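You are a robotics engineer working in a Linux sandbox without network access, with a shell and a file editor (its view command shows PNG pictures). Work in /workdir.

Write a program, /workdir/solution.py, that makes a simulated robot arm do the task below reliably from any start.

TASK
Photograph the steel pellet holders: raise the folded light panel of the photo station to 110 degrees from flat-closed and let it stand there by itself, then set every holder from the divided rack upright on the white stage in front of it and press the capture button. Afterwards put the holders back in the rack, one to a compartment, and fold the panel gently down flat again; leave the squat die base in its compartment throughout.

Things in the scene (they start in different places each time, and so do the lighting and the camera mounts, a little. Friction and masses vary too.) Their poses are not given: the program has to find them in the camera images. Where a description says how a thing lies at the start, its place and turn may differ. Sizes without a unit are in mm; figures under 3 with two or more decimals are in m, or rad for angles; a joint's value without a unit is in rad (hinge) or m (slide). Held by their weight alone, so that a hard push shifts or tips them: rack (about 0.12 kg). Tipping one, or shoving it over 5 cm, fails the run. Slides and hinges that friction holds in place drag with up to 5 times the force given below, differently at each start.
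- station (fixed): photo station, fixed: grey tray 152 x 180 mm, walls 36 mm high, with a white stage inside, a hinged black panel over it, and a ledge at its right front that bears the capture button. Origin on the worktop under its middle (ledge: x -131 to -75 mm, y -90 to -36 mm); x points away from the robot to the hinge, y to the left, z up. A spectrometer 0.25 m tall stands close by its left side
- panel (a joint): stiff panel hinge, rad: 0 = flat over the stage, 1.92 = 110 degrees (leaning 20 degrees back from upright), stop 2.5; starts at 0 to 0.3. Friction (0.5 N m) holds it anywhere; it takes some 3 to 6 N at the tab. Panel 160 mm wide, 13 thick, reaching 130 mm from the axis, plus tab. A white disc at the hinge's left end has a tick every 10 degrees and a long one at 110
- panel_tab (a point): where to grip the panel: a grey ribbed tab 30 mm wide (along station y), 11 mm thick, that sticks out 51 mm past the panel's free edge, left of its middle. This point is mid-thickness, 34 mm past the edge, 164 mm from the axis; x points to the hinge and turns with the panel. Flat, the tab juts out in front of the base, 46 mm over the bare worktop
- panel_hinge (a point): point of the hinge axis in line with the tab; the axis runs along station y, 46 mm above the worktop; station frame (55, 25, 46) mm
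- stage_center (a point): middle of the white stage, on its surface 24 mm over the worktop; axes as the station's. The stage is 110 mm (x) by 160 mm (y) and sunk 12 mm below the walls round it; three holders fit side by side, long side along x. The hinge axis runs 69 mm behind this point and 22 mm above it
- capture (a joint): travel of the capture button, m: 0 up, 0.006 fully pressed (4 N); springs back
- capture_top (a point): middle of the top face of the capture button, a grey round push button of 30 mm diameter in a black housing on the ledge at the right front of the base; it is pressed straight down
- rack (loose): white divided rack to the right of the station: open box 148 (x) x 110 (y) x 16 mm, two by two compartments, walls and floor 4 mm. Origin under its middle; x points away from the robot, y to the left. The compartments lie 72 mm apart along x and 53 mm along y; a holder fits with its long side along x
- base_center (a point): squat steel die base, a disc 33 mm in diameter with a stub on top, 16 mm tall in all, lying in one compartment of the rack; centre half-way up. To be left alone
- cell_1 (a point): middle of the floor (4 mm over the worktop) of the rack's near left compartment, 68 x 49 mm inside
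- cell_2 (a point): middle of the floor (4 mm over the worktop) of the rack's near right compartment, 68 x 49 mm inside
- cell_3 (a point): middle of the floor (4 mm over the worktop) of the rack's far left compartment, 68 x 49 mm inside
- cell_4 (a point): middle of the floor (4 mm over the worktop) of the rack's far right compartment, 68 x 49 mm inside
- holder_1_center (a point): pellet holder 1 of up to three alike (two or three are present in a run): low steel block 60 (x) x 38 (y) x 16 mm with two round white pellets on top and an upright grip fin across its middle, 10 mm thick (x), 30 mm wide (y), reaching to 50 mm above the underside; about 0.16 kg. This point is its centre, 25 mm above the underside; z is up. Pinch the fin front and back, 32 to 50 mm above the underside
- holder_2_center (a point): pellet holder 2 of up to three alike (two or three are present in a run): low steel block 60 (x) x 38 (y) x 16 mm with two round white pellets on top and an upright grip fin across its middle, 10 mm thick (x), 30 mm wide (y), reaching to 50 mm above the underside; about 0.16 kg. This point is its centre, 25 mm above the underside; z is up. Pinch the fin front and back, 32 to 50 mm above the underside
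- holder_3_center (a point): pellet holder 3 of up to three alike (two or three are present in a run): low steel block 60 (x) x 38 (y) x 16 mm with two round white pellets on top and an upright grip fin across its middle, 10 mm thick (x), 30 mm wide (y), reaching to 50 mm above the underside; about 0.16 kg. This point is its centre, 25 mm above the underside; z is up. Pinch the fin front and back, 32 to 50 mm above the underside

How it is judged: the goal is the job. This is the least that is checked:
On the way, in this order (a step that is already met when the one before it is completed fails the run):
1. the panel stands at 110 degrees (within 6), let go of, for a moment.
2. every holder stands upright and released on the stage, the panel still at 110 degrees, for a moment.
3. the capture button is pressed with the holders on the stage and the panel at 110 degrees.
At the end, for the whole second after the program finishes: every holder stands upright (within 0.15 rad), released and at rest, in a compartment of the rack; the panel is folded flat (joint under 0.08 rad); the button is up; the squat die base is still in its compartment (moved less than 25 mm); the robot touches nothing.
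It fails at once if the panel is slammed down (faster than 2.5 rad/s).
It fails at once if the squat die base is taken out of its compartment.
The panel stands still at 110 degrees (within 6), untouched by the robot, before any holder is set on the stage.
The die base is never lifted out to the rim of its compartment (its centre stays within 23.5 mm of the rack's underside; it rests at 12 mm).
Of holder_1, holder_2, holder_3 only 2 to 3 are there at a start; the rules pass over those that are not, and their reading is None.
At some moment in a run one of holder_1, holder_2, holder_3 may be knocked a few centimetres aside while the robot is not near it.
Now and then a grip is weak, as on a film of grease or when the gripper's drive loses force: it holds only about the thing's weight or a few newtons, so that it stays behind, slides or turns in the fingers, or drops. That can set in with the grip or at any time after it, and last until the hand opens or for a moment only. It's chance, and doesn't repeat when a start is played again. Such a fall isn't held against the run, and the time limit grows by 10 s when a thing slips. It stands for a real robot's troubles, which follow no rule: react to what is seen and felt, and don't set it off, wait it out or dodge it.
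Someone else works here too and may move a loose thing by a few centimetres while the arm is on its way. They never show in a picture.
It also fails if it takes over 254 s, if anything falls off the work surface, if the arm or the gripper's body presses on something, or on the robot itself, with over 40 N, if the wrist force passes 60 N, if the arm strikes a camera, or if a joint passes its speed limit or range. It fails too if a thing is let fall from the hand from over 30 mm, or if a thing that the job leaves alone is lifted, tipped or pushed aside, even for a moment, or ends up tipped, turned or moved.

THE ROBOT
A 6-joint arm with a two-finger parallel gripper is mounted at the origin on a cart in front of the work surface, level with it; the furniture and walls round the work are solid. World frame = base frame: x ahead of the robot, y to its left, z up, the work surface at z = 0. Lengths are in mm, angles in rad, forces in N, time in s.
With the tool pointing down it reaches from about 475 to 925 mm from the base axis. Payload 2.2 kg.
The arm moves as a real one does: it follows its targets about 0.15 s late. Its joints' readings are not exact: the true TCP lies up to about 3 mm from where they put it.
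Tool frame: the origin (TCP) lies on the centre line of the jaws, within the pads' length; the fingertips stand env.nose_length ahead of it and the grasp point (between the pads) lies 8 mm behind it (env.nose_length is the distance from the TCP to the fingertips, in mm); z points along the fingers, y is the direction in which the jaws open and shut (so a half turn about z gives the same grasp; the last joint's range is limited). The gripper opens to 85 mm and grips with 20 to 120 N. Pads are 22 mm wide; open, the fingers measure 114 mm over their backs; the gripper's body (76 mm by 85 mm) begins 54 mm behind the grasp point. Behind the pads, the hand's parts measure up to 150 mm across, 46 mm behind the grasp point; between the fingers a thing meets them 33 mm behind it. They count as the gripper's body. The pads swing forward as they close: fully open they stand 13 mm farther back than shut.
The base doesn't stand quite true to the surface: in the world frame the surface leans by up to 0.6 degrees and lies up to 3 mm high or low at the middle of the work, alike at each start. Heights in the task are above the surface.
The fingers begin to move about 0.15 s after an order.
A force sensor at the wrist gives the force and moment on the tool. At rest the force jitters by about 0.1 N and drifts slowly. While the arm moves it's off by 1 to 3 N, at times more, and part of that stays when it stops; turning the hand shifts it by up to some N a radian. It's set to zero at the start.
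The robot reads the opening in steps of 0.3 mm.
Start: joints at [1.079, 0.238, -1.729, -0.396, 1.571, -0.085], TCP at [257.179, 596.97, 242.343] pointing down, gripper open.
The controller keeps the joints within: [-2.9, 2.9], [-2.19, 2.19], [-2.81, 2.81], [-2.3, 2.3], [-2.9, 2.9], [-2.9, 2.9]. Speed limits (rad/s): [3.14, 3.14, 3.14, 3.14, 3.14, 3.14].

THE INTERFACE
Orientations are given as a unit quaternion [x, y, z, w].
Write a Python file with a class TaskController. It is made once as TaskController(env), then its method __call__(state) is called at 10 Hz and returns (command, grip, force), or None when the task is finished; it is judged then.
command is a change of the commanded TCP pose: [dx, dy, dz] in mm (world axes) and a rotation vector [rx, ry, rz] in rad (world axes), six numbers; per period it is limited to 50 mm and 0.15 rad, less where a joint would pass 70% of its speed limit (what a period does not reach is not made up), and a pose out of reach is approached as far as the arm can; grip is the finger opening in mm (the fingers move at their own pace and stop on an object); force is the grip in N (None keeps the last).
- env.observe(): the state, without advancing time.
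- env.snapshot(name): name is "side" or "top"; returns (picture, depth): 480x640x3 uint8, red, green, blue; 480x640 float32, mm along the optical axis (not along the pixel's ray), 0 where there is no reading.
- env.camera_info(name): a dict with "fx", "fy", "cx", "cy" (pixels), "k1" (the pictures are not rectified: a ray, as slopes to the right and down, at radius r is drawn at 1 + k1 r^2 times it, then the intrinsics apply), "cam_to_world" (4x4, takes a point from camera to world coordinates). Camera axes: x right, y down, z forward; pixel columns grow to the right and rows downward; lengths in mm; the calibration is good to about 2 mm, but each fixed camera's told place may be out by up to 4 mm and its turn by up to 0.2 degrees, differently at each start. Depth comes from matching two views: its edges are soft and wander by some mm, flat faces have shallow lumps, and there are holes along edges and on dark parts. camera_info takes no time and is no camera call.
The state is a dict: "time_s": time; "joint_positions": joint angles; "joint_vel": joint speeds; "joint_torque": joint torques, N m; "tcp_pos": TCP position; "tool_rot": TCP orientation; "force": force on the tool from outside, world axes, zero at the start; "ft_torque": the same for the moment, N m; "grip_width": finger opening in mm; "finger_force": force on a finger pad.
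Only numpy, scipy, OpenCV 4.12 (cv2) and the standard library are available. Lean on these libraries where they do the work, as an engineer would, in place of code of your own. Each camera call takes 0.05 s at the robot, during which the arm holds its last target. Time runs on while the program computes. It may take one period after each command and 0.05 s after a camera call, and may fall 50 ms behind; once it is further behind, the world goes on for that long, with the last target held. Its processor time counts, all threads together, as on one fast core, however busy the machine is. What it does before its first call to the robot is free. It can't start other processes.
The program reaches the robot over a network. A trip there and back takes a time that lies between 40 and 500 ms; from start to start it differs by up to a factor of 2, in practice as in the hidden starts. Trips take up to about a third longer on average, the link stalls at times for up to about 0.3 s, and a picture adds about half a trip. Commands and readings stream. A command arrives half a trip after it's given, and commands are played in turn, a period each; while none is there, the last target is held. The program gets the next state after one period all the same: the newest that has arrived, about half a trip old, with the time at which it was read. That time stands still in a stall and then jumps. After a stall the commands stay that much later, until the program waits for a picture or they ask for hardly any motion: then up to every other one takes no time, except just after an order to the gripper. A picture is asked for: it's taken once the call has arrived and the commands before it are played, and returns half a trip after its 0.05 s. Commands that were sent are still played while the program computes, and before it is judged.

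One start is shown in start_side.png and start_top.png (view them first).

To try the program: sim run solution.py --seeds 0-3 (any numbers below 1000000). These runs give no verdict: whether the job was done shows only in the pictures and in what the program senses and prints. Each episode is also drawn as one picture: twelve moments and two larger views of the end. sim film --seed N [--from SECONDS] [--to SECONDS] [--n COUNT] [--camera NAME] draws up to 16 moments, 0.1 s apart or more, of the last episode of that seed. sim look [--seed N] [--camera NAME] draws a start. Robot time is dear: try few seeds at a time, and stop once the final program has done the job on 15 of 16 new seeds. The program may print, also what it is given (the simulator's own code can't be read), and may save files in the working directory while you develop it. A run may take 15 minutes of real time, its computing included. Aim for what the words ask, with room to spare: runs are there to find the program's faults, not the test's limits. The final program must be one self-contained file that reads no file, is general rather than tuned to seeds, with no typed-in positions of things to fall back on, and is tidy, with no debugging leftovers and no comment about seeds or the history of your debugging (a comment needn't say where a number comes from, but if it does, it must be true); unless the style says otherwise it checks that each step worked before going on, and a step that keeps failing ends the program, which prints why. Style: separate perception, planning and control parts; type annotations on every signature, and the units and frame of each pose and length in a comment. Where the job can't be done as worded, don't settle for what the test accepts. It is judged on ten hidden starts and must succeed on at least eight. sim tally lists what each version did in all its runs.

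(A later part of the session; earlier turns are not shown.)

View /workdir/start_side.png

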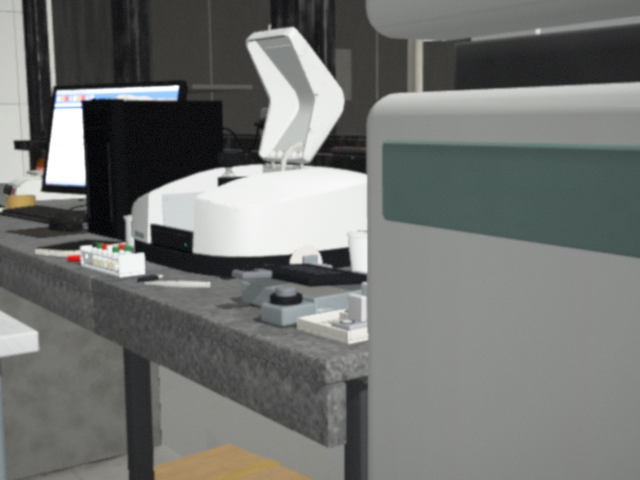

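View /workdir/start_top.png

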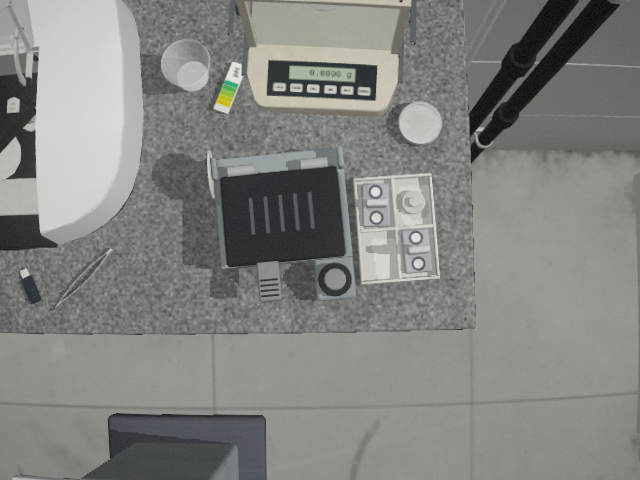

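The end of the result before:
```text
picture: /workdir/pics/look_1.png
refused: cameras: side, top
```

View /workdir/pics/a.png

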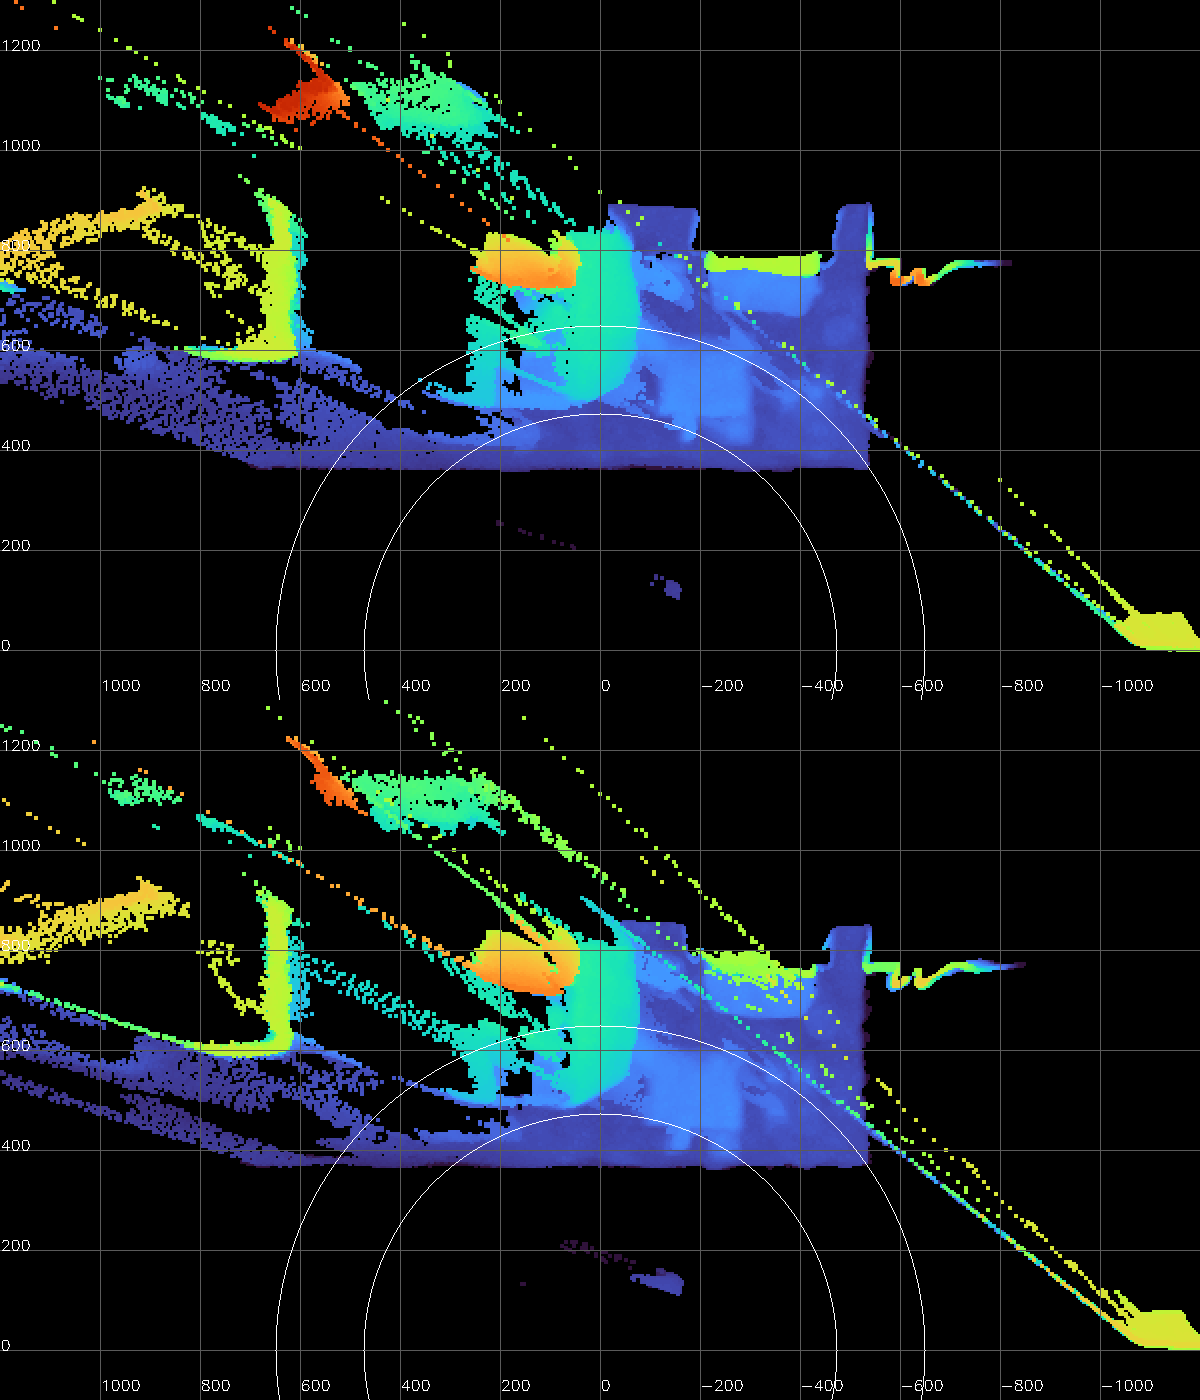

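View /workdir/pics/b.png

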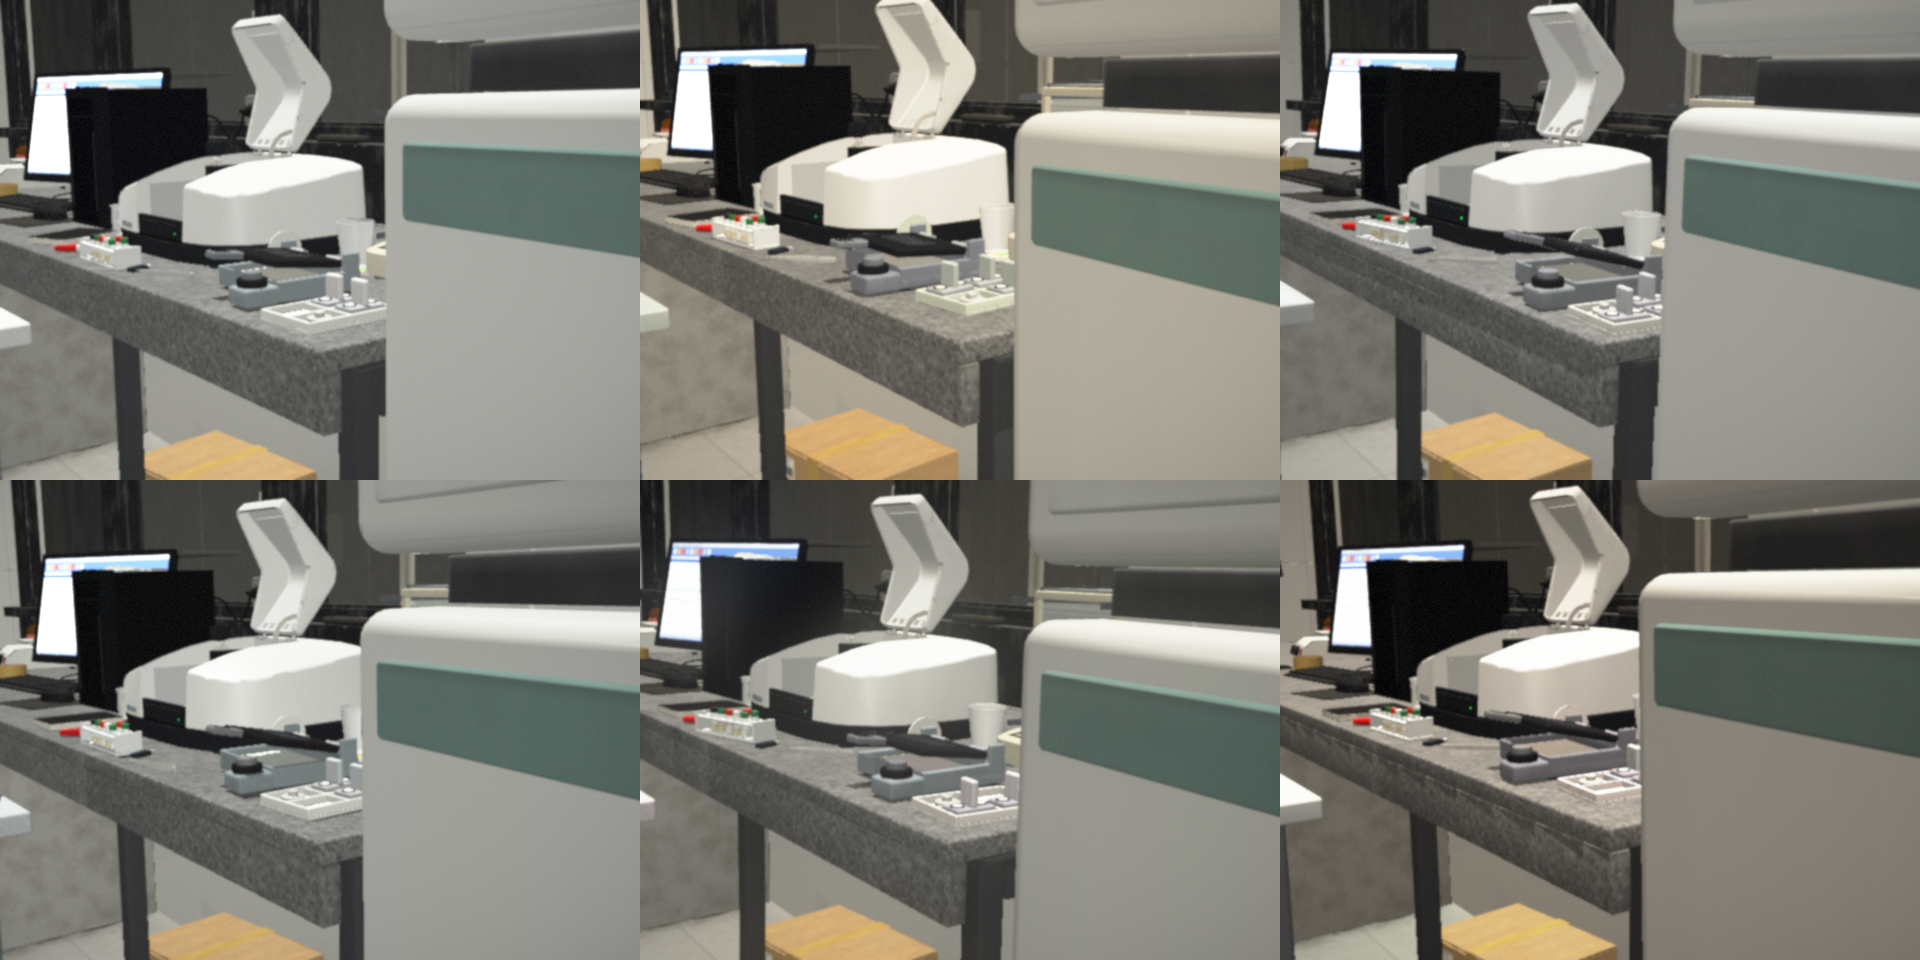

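```bash
cd /workdir; cat > ex1.py <<'E'
import numpy as np, pickle
from scipy.spatial.transform import Rotation as R
def down(yaw,tilt=0): # jaws along yaw+90
    return R.from_euler('z',yaw)*R.from_euler('y',-tilt)*R.from_euler('x',np.pi)
class TaskController:
    def __init__(s, env): s.env=env; s.g=s.run(); s.log=[]; s.pics=[]; s.grip=85
    def __call__(s, st):
        s.st=st
        try: c=next(s.g)
        except StopIteration:
            pickle.dump((s.log,s.pics,s.env.camera_info('top'),s.env.camera_info('side')),open('/workdir/data/ex1.pkl','wb')); return None
        s.log.append((st,s.p.copy(),s.r.as_quat(),s.grip))
        return c,s.grip,40
    def go(s,p,r,v=250,w=1.0):
        p=np.array(p,float); d=p-s.p; a=(r*s.r.inv()).as_rotvec()
        n=max(3,int(np.ceil(15*max(np.linalg.norm(d)/v,np.linalg.norm(a)/w))))
        u=np.linspace(0,1,n+1); u=np.diff(3*u*u-2*u**3)
        for k in u:
            s.p=s.p+k*d; s.r=R.from_rotvec(k*a)*s.r
            yield np.r_[k*d,k*a]
    def wait(s,n):
        for _ in range(n): yield np.zeros(6)
    def snap(s):
        yield from s.wait(8)
        s.pics.append((s.st,s.env.snapshot('top'),s.env.snapshot('side')))
        print(round(s.st['time_s'],1),s.p.round(1),s.st['tcp_pos'].round(1),s.st['joint_positions'].round(2),s.st['force'].round(1),(R.from_quat(s.st['tool_rot'])*s.r.inv()).as_rotvec().round(3),s.st['grip_width'])
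    def run(s):
        s.p=s.st['tcp_pos'].copy(); s.r=R.from_quat(s.st['tool_rot'])
        yield from s.go([330,450,340],down(0.9))
        yield from s.go([540,100,340],down(0.2))
        yield from s.go([480,-250,340],down(0))
        yield from s.go([430,-220,150],down(0)); yield from s.snap()
        yield from s.go([390,-180,150],down(0)); yield from s.snap()
        yield from s.go([430,-220,150],down(0,0.4)); yield from s.snap()
        s.grip=30
        yield from s.go([520,-260,160],down(0,-0.3)); yield from s.snap()
        yield from s.go([500,-430,150],down(-np.pi/2)); yield from s.snap()
        s.grip=0
        yield from s.go([330,-450,150],down(-np.pi/2)); yield from s.snap()
        yield from s.go([330,-580,150],down(-np.pi/2)); yield from s.snap()
        yield from s.go([430,-230,150],down(-np.pi/2)); yield from s.snap()
E
sim run ex1.py --seeds 0; python3 -c "
import pickle,cv2,numpy as np
l,p,_,_=pickle.load(open('data/ex1.pkl','rb'))
a=[np.hstack([q[1][0],q[2][0]])[...,::-1] for q in p]
cv2.imwrite('pics/a.png',cv2.resize(np.hstack([np.vstack(a[:4]),np.vstack(a[4:])]),None,fx=.75,fy=.75))"
```

View /workdir/pics/a.png

```text
seed 0: ran (26.18 s, 0.13 s of it while the program computed)
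  peaks (forces smoothed over 0.04 s; joint_speed as a share of its limit): {'wrist_N': 3.69, 'joint_speed': 0.45}
  printed:
    7.9 [ 430. -220.  150.] [ 430.6 -219.1  151.2] [-0.59 -0.03 -2.31 -0.71  1.57 -0.59] [ 4.8 -4.4  0.1] [-0.001 -0.005 -0.   ] 84.882
    9.4 [ 390. -180.  150.] [ 390.2 -180.1  151.1] [-0.56 -0.18 -2.44 -0.69  1.57 -0.56] [ 4.7 -4.3  0.1] [-0.    -0.005 -0.003] 84.882
    11.2 [ 430. -220.  150.] [ 430.6 -218.9  151.1] [-0.7   0.03 -2.55 -1.32  1.83 -0.66] [ 4.1 -4.2  2.3] [-0.    -0.005 -0.   ] 84.882
    13.4 [ 520. -260.  160.] [ 520.5 -258.9  160.9] [-0.5   0.27 -1.8  -0.24  1.43 -0.49] [ 4.1 -4.5 -1.7] [ 0.    -0.005 -0.   ] 29.938999999999997
    16.9 [ 500. -430.  150.] [ 500.5 -429.1  151.1] [-0.79  0.37 -1.82 -0.62  1.57  0.78] [  0.2 -11.3   0.1] [-0.005  0.001 -0.   ] 29.938999999999997
    19.1 [ 330. -450.  150.] [ 330.7 -448.9  151. ] [-1.03  0.15 -2.11 -0.69  1.57  0.54] [  0.3 -11.4   0.1] [-0.005  0.     0.   ] 0.0
    21.1 [ 330. -580.  150.] [ 330.  -579.3  151.1] [-1.13  0.39 -1.79 -0.62  1.57  0.44] [  0.2 -11.2   0.1] [-0.005  0.    -0.001] 0.0
    24.4 [ 430. -230.  150.] [ 429.5 -231.3  151.1] [-0.61 -0.02 -2.29 -0.71  1.57  0.97] [  0.1 -11.    0. ] [-0.005 -0.    -0.005] 0.0
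seed 0 drawn, picture: /workdir/pics/film_7_0.png
1 run
```

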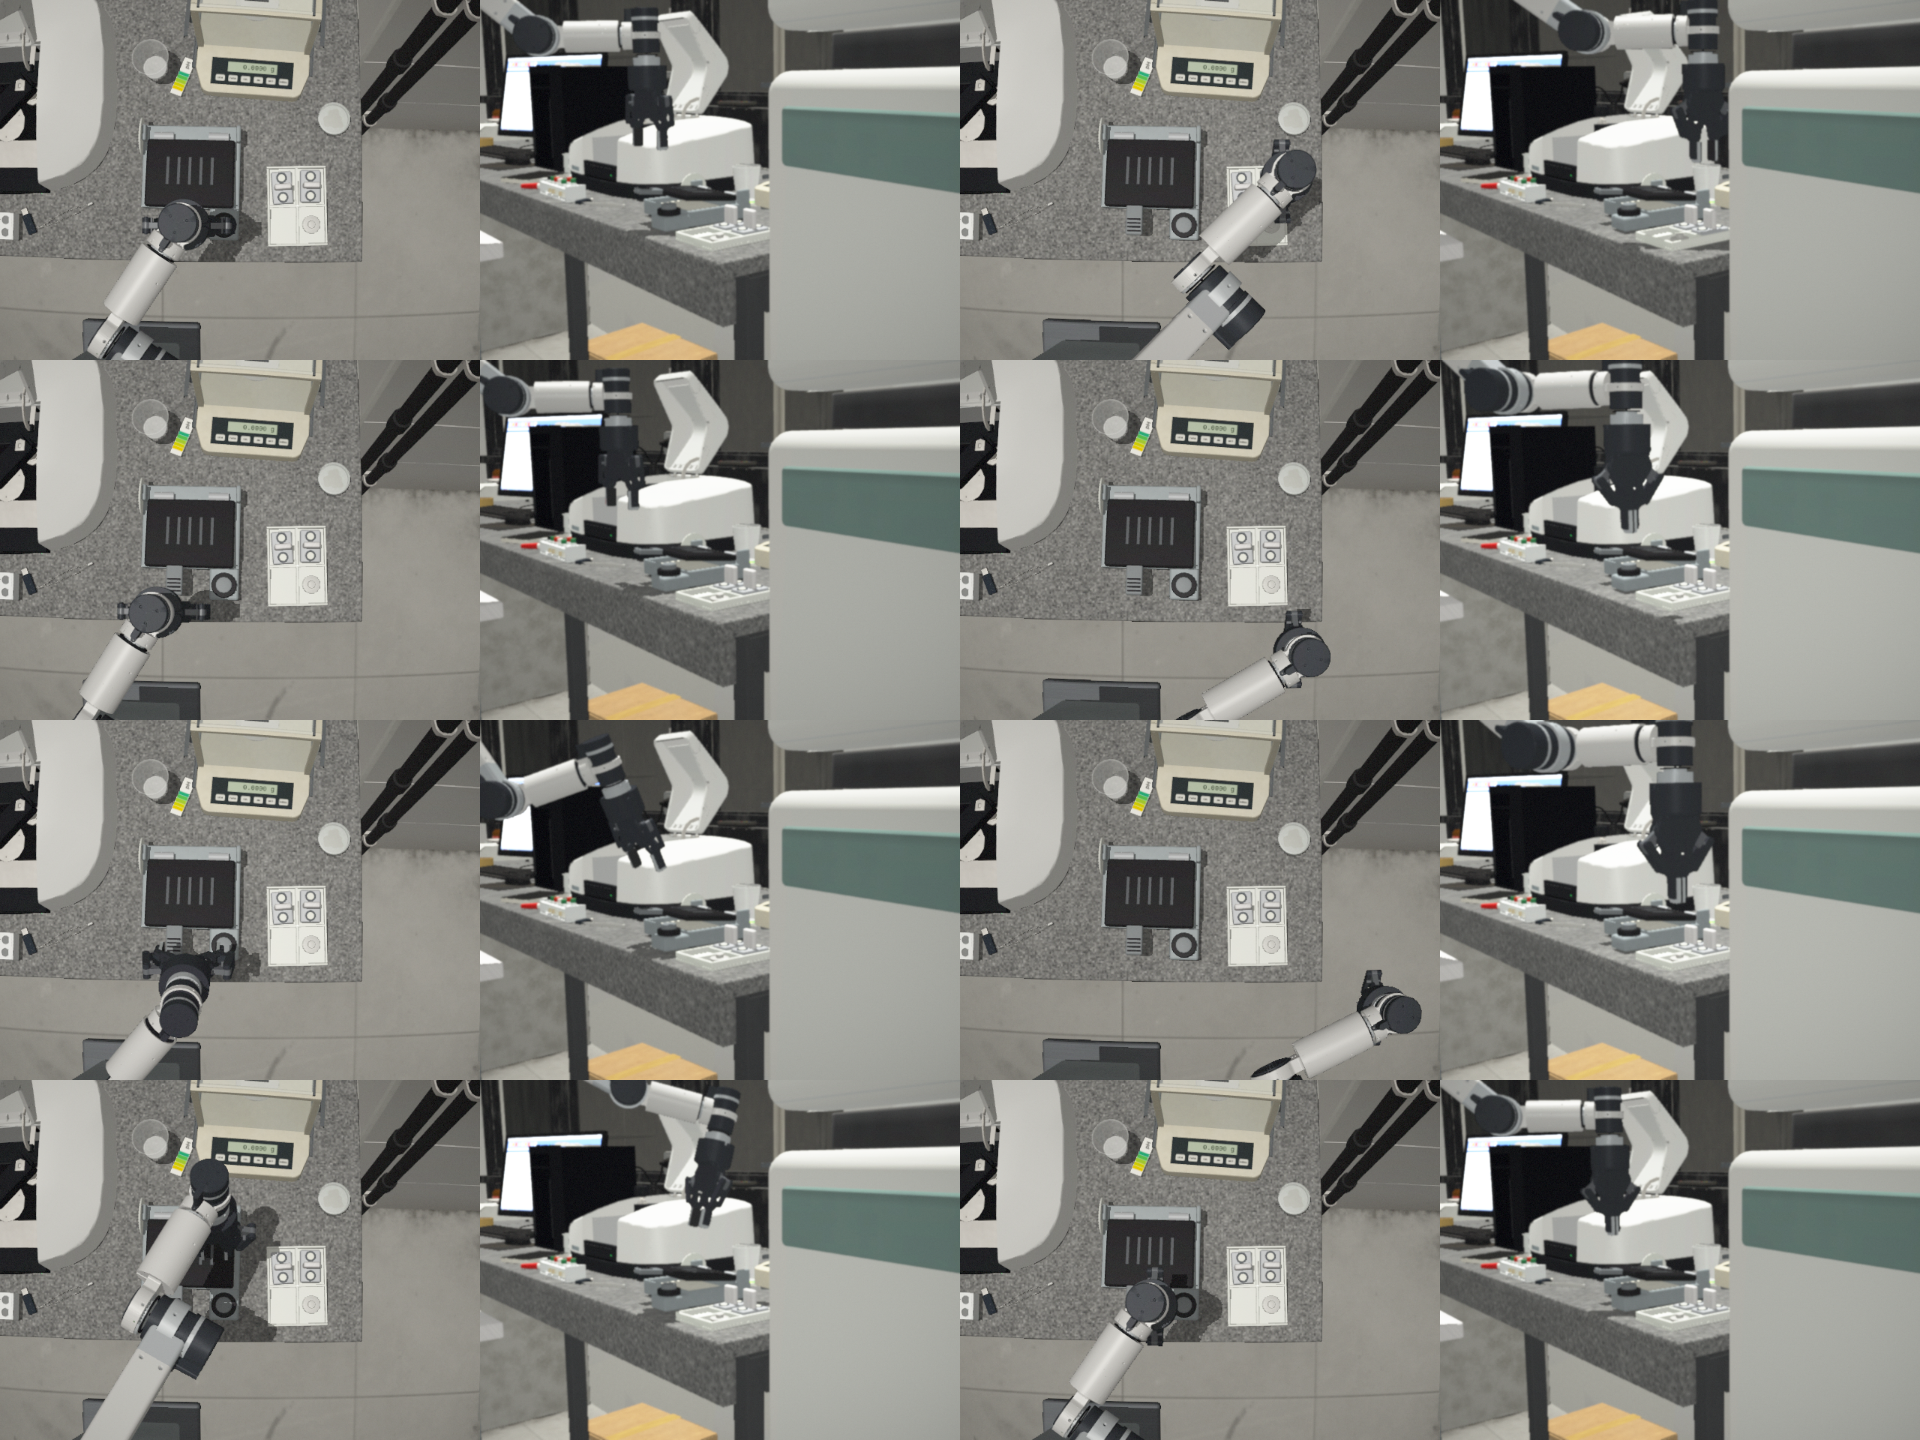

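```bash
cd /workdir; cat > kin.py <<'E'
import pickle,numpy as np
from scipy.spatial.transform import Rotation as R
from scipy.optimize import least_squares
l,p,_,_=pickle.load(open('data/ex1.pkl','rb'))
Q=np.array([a[0]['joint_positions'] for a in l]);P=np.array([a[0]['tcp_pos'] for a in l]);Z=R.from_quat([a[0]['tool_rot'] for a in l]).apply([0,0,1])
def fk(x,Q,Z):
    d1,a2,a3,a4,off,L,r0=x
    t2=Q[:,1];t3=t2-Q[:,2];t4=t3+Q[:,3]
    r=r0+a2*np.sin(t2)+a3*np.sin(t3)+a4*np.sin(t4); z=d1+a2*np.cos(t2)+a3*np.cos(t3)+a4*np.cos(t4)
    c,s=np.cos(Q[:,0]),np.sin(Q[:,0])
    return np.c_[r*c-off*s,r*s+off*c,z]+L*Z
s=least_squares(lambda x:(fk(x,Q,Z)-P).ravel(),[150,400,300,150,55,280,0]);print(s.x,np.abs(s.fun).max())
d1,a2,a3,a4,off,L,r0=s.x
for z in (30,50,100):
  for r in (400,420,440,475):
    rr=np.sqrt(r*r-off*off)-a4-r0; h=z+L-d1; c=(rr*rr+h*h-a2*a2-a3*a3)/(2*a2*a3); q3=-np.arccos(c)
    t2=np.arctan2(rr,h)-np.arctan2(a3*np.sin(-q3),a2+a3*c); print(z,r,np.round([t2,q3,np.pi/2-t2+q3],2))
for a in l[55:125]: print(round(a[0]['time_s'],2),a[1].round(1),a[0]['tcp_pos'].round(1),a[0]['force'].round(2),a[0]['ft_torque'].round(3),a[3],round(a[0]['grip_width'],1),a[0]['finger_force'])
E
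python3 kin.py
```

View /workdir/pics/film_7_0.png

```text
[ 2.29100000e+02  3.94220000e+02  3.92730000e+02  1.92440000e+02
  5.51300000e+01  2.18530000e+02 -7.08463066e-13] 4.547473508864641e-13
30 400 [ 0.18 -2.62 -1.22]
30 420 [ 0.21 -2.56 -1.2 ]
30 440 [ 0.24 -2.51 -1.18]
30 475 [ 0.3  -2.41 -1.14]
50 400 [ 0.08 -2.61 -1.12]
50 420 [ 0.13 -2.56 -1.11]
50 440 [ 0.17 -2.5  -1.1 ]
50 475 [ 0.23 -2.41 -1.07]
100 400 [-0.12 -2.57 -0.88]
100 420 [-0.06 -2.52 -0.89]
100 440 [-0.01 -2.47 -0.89]
100 475 [ 0.08 -2.38 -0.88]
5.47 [ 483.  -232.3  340. ] [ 490.  -178.9  339.7] [ 3.67 -4.71  0.08] [-0.134 -0.161 -0.056] 85 84.9 0.0
5.57 [ 481.4 -241.8  340. ] [ 486.2 -197.8  339.6] [ 3.67 -5.4   1.1 ] [-0.156 -0.149 -0.062] 85 84.9 0.0
5.67 [ 480.4 -247.9  340. ] [ 483.4 -214.   339.7] [ 5.38 -4.39  0.93] [-0.167 -0.159 -0.059] 85 84.9 0.0
5.77 [ 480. -250.  340.] [ 482.  -227.1  340.2] [ 5.43 -5.43  0.34] [-0.17  -0.144 -0.053] 85 84.9 0.0
5.87 [ 479.  -249.4  336.3] [ 481.1 -237.2  340.6] [ 4.81 -5.66  0.15] [-0.171 -0.147 -0.048] 85 84.9 0.0
5.97 [ 476.3 -247.8  325.9] [ 480.5 -244.   340.7] [ 5.49 -4.78  1.08] [-0.173 -0.156 -0.067] 85 84.9 0.0
6.07 [ 472.2 -245.3  310.3] [ 480.3 -247.4  340.6] [ 4.46 -4.13  0.37] [-0.159 -0.14  -0.064] 85 84.9 0.0
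6.17 [ 467.  -242.2  290.7] [ 481.  -248.9  340.6] [ 4.47 -4.8   2.2 ] [-0.172 -0.185 -0.054] 85 84.9 0.0
6.27 [ 461.2 -238.7  268.5] [ 479.1 -247.9  331.2] [ 3.37 -5.37  0.72] [-0.16  -0.173 -0.058] 85 84.9 0.0
6.37 [ 455. -235.  245.] [ 475.5 -245.7  316.7] [ 3.98 -5.18  0.25] [-0.154 -0.155 -0.059] 85 84.9 0.0
6.47 [ 448.8 -231.3  221.5] [ 471.  -243.1  299.2] [ 3.55 -5.3   0.38] [-0.154 -0.149 -0.062] 85 84.9 0.0
6.57 [ 443.  -227.8  199.3] [ 465.5 -239.8  278.5] [ 3.   -6.14 -0.33] [-0.142 -0.151 -0.054] 85 84.9 0.0
6.67 [ 437.8 -224.7  179.7] [ 459.7 -236.3  257.3] [ 6.61 -4.91  0.21] [-0.143 -0.156 -0.047] 85 84.9 0.0
6.77 [ 433.7 -222.2  164.1] [ 453.6 -232.6  234.3] [ 4.56 -4.92 -0.51] [-0.153 -0.15  -0.053] 85 84.9 0.0
6.87 [ 431.  -220.6  153.7] [ 447.7 -229.   211.8] [ 5.08 -4.49  2.  ] [-0.14  -0.142 -0.058] 85 84.9 0.0
6.97 [ 430. -220.  150.] [ 442.2 -225.7  191.3] [ 4.57 -4.46  0.11] [-0.144 -0.142 -0.061] 85 84.9 0.0
7.07 [ 430. -220.  150.] [ 437.5 -223.   174.3] [ 3.98 -4.56  0.39] [-0.144 -0.139 -0.059] 85 84.9 0.0
7.17 [ 430. -220.  150.] [ 434.  -220.9  161.9] [ 4.53 -3.07  1.16] [-0.139 -0.144 -0.054] 85 84.9 0.0
7.27 [ 430. -220.  150.] [ 432.1 -219.7  155.3] [ 3.99 -3.83 -0.63] [-0.143 -0.146 -0.057] 85 84.9 0.0
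7.37 [ 430. -220.  150.] [ 431.4 -219.4  152.8] [ 4.7  -4.3  -0.03] [-0.15  -0.147 -0.05 ] 85 84.9 0.0
7.47 [ 430. -220.  150.] [ 431.2 -219.3  152.1] [ 4.49 -4.39  0.04] [-0.143 -0.146 -0.052] 85 84.9 0.0
7.57 [ 430. -220.  150.] [ 431.  -219.2  151.7] [ 4.77 -4.34 -0.  ] [-0.153 -0.159 -0.055] 85 84.9 0.0
7.67 [ 430. -220.  150.] [ 430.8 -219.1  151.4] [ 4.61 -4.31 -0.24] [-0.142 -0.155 -0.05 ] 85 84.9 0.0
7.76 [ 430. -220.  150.] [ 430.7 -219.1  151.3] [ 4.71 -4.2   0.07] [-0.147 -0.148 -0.068] 85 84.9 0.0
7.87 [ 423.8 -213.8  150. ] [ 430.6 -219.1  151.2] [ 4.76 -4.35  0.12] [-0.141 -0.161 -0.059] 85 84.9 0.0
8.36 [ 410. -200.  150.] [ 430.6 -219.   151.1] [ 4.78 -4.47  0.09] [-0.147 -0.165 -0.067] 85 84.9 0.0
8.46 [ 396.3 -186.3  150. ] [ 428.6 -217.7  149.9] [ 4.55 -4.52  0.09] [-0.168 -0.176 -0.052] 85 84.9 0.0
8.55 [ 390. -180.  150.] [ 422.8 -212.4  150.2] [ 5.47 -5.61 -0.42] [-0.182 -0.185 -0.055] 85 84.9 0.0
8.66 [ 390. -180.  150.] [ 411.6 -201.1  150.7] [ 5.11 -7.01 -1.23] [-0.171 -0.18  -0.056] 85 84.9 0.0
8.76 [ 390. -180.  150.] [ 400.7 -189.7  150.8] [ 6.16 -3.59  0.28] [-0.155 -0.133 -0.062] 85 84.9 0.0
8.86 [ 390. -180.  150.] [ 394.8 -181.   150.7] [ 3.33 -4.14 -1.33] [-0.13  -0.114 -0.055] 85 84.9 0.0
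8.96 [ 390. -180.  150.] [ 392.6 -178.2  150.9] [ 4.21 -5.06  0.01] [-0.141 -0.138 -0.058] 85 84.9 0.0
9.06 [ 390. -180.  150.] [ 391.4 -178.6  151. ] [ 4.16 -4.65  0.11] [-0.154 -0.135 -0.053] 85 84.9 0.0
9.16 [ 390. -180.  150.] [ 390.8 -179.1  151. ] [ 4.78 -4.37  0.14] [-0.156 -0.161 -0.049] 85 84.9 0.0
9.26 [ 390. -180.  150.] [ 390.4 -179.8  151. ] [ 4.62 -4.46  0.15] [-0.146 -0.155 -0.054] 85 84.9 0.0
9.36 [ 390. -180.  150.] [ 390.1 -180.2  151. ] [ 4.78 -3.93  0.12] [-0.132 -0.157 -0.052] 85 84.9 0.0
9.45 [ 393. -183.  150.] [ 390.2 -180.1  151.1] [ 4.68 -4.32  0.08] [-0.14  -0.159 -0.055] 85 84.9 0.0
9.89 [ 400.4 -190.4  150. ] [ 390.4 -179.2  151. ] [ 4.37 -4.54  0.01] [-0.151 -0.148 -0.06 ] 85 84.9 0.0
9.99 [ 410. -200.  150.] [ 391.1 -179.   151. ] [ 3.57 -3.19 -0.74] [-0.145 -0.113 -0.054] 85 84.9 0.0
10.09 [ 419.6 -209.6  150. ] [ 396.8 -179.3  152. ] [ 5.52 -3.51  0.52] [-0.118 -0.122 -0.057] 85 84.9 0.0
10.19 [ 427. -217.  150.] [ 403.2 -185.8  151.8] [ 3.85 -2.53  1.08] [-0.141 -0.079 -0.079] 85 84.9 0.0
10.29 [ 430. -220.  150.] [ 412.  -194.2  151.4] [ 4.47 -4.99  1.78] [-0.138 -0.043 -0.086] 85 84.9 0.0
10.39 [ 430. -220.  150.] [ 420.5 -203.3  151.1] [ 4.71 -3.94  1.18] [-0.116  0.032 -0.096] 85 84.9 0.0
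10.49 [ 430. -220.  150.] [ 425.3 -213.3  150.8] [ 2.61 -9.46  1.75] [-0.401  0.222 -0.198] 85 84.9 0.0
10.59 [ 430. -220.  150.] [ 428.7 -216.6  150.9] [ 3.98 -5.23  2.33] [-0.18   0.113 -0.135] 85 84.9 0.0
10.68 [ 430. -220.  150.] [ 430.1 -217.7  151.3] [ 4.78 -4.5   3.05] [-0.115  0.086 -0.111] 85 84.9 0.0
10.79 [ 430. -220.  150.] [ 430.6 -218.3  151.6] [ 3.78 -4.73  2.44] [-0.112  0.106 -0.113] 85 84.9 0.0
10.89 [ 430. -220.  150.] [ 430.7 -218.6  151.5] [ 4.37 -4.45  2.54] [-0.105  0.099 -0.113] 85 84.9 0.0
10.99 [ 430. -220.  150.] [ 430.7 -218.7  151.3] [ 4.17 -4.21  2.22] [-0.114  0.1   -0.111] 85 84.9 0.0
11.09 [ 430. -220.  150.] [ 430.6 -218.9  151.2] [ 4.34 -4.34  2.31] [-0.108  0.093 -0.11 ] 85 84.9 0.0
11.19 [ 432.1 -220.9  150.2] [ 430.6 -218.9  151.1] [ 4.13 -4.21  2.28] [-0.106  0.096 -0.108] 30 84.9 0.0
11.61 [ 437.8 -223.5  150.9] [ 430.5 -219.   151. ] [ 4.14 -4.36  2.24] [-0.113  0.099 -0.109] 30 84.9 0.0
11.71 [ 446.4 -227.3  151.8] [ 430.2 -219.   150.3] [ 3.76 -4.65  2.85] [-0.112  0.101 -0.108] 30 84.9 0.0
11.81 [ 457. -232.  153.] [ 431.3 -219.6  148. ] [ 3.42 -4.62  2.23] [-0.105  0.119 -0.106] 30 76.0 0.0
11.91 [ 468.9 -237.3  154.3] [ 436.4 -222.2  147.9] [ 4.95 -4.58  2.62] [-0.118  0.079 -0.101] 30 62.2 0.0
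12.01 [ 481.1 -242.7  155.7] [ 444.4 -226.1  149. ] [ 3.8  -5.06  0.42] [-0.123  0.061 -0.091] 30 47.4 0.0
12.11 [ 493. -248.  157.] [ 454.8 -231.   150.9] [ 4.62 -4.94  0.91] [-0.13  -0.009 -0.081] 30 31.9 0.0
12.21 [ 503.6 -252.7  158.2] [ 466.4 -236.2  152.4] [ 4.68 -5.94  1.6 ] [-0.15  -0.078 -0.076] 30 29.9 0.0
12.31 [ 512.2 -256.5  159.1] [ 478.3 -241.5  153.9] [ 5.06 -4.77  0.25] [-0.152 -0.144 -0.067] 30 29.9 0.0
12.41 [ 517.9 -259.1  159.8] [ 490.1 -246.5  155.4] [ 3.4  -3.26 -0.46] [-0.166 -0.193 -0.039] 30 29.9 0.0
12.51 [ 520. -260.  160.] [ 501.4 -249.8  156.7] [ 3.87 -2.31 -1.53] [-0.163 -0.27  -0.026] 30 29.9 0.0
12.61 [ 520. -260.  160.] [ 510.  -253.4  157.8] [ 3.94 -2.8  -0.82] [-0.187 -0.317 -0.021] 30 29.9 0.0
12.71 [ 520. -260.  160.] [ 515.8 -255.8  158.6] [ 4.28 -5.42 -0.97] [-0.169 -0.35  -0.018] 30 29.9 0.0
12.81 [ 520. -260.  160.] [ 518.5 -257.1  158.9] [ 4.37 -4.   -1.59] [-0.169 -0.356 -0.009] 30 29.9 0.0
12.91 [ 520. -260.  160.] [ 519.3 -258.2  159.4] [ 4.28 -4.5  -1.88] [-0.159 -0.348 -0.004] 30 29.9 0.0
13.01 [ 520. -260.  160.] [ 519.8 -258.6  160.1] [ 4.4  -4.83 -1.51] [-0.169 -0.345  0.009] 30 29.9 0.0
13.11 [ 520. -260.  160.] [ 520.1 -258.7  160.5] [ 4.3  -4.15 -1.66] [-0.166 -0.347 -0.003] 30 29.9 0.0
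13.21 [ 520. -260.  160.] [ 520.3 -258.8  160.8] [ 4.29 -4.44 -1.49] [-0.161 -0.35  -0.001] 30 29.9 0.0
13.31 [ 520. -260.  160.] [ 520.5 -258.8  160.9] [ 4.26 -4.41 -1.67] [-0.158 -0.335 -0.003] 30 29.9 0.0
13.41 [ 519.9 -260.9  159.9] [ 520.5 -258.9  160.9] [ 4.14 -4.51 -1.67] [-0.157 -0.348  0.001] 30 29.9 0.0
```

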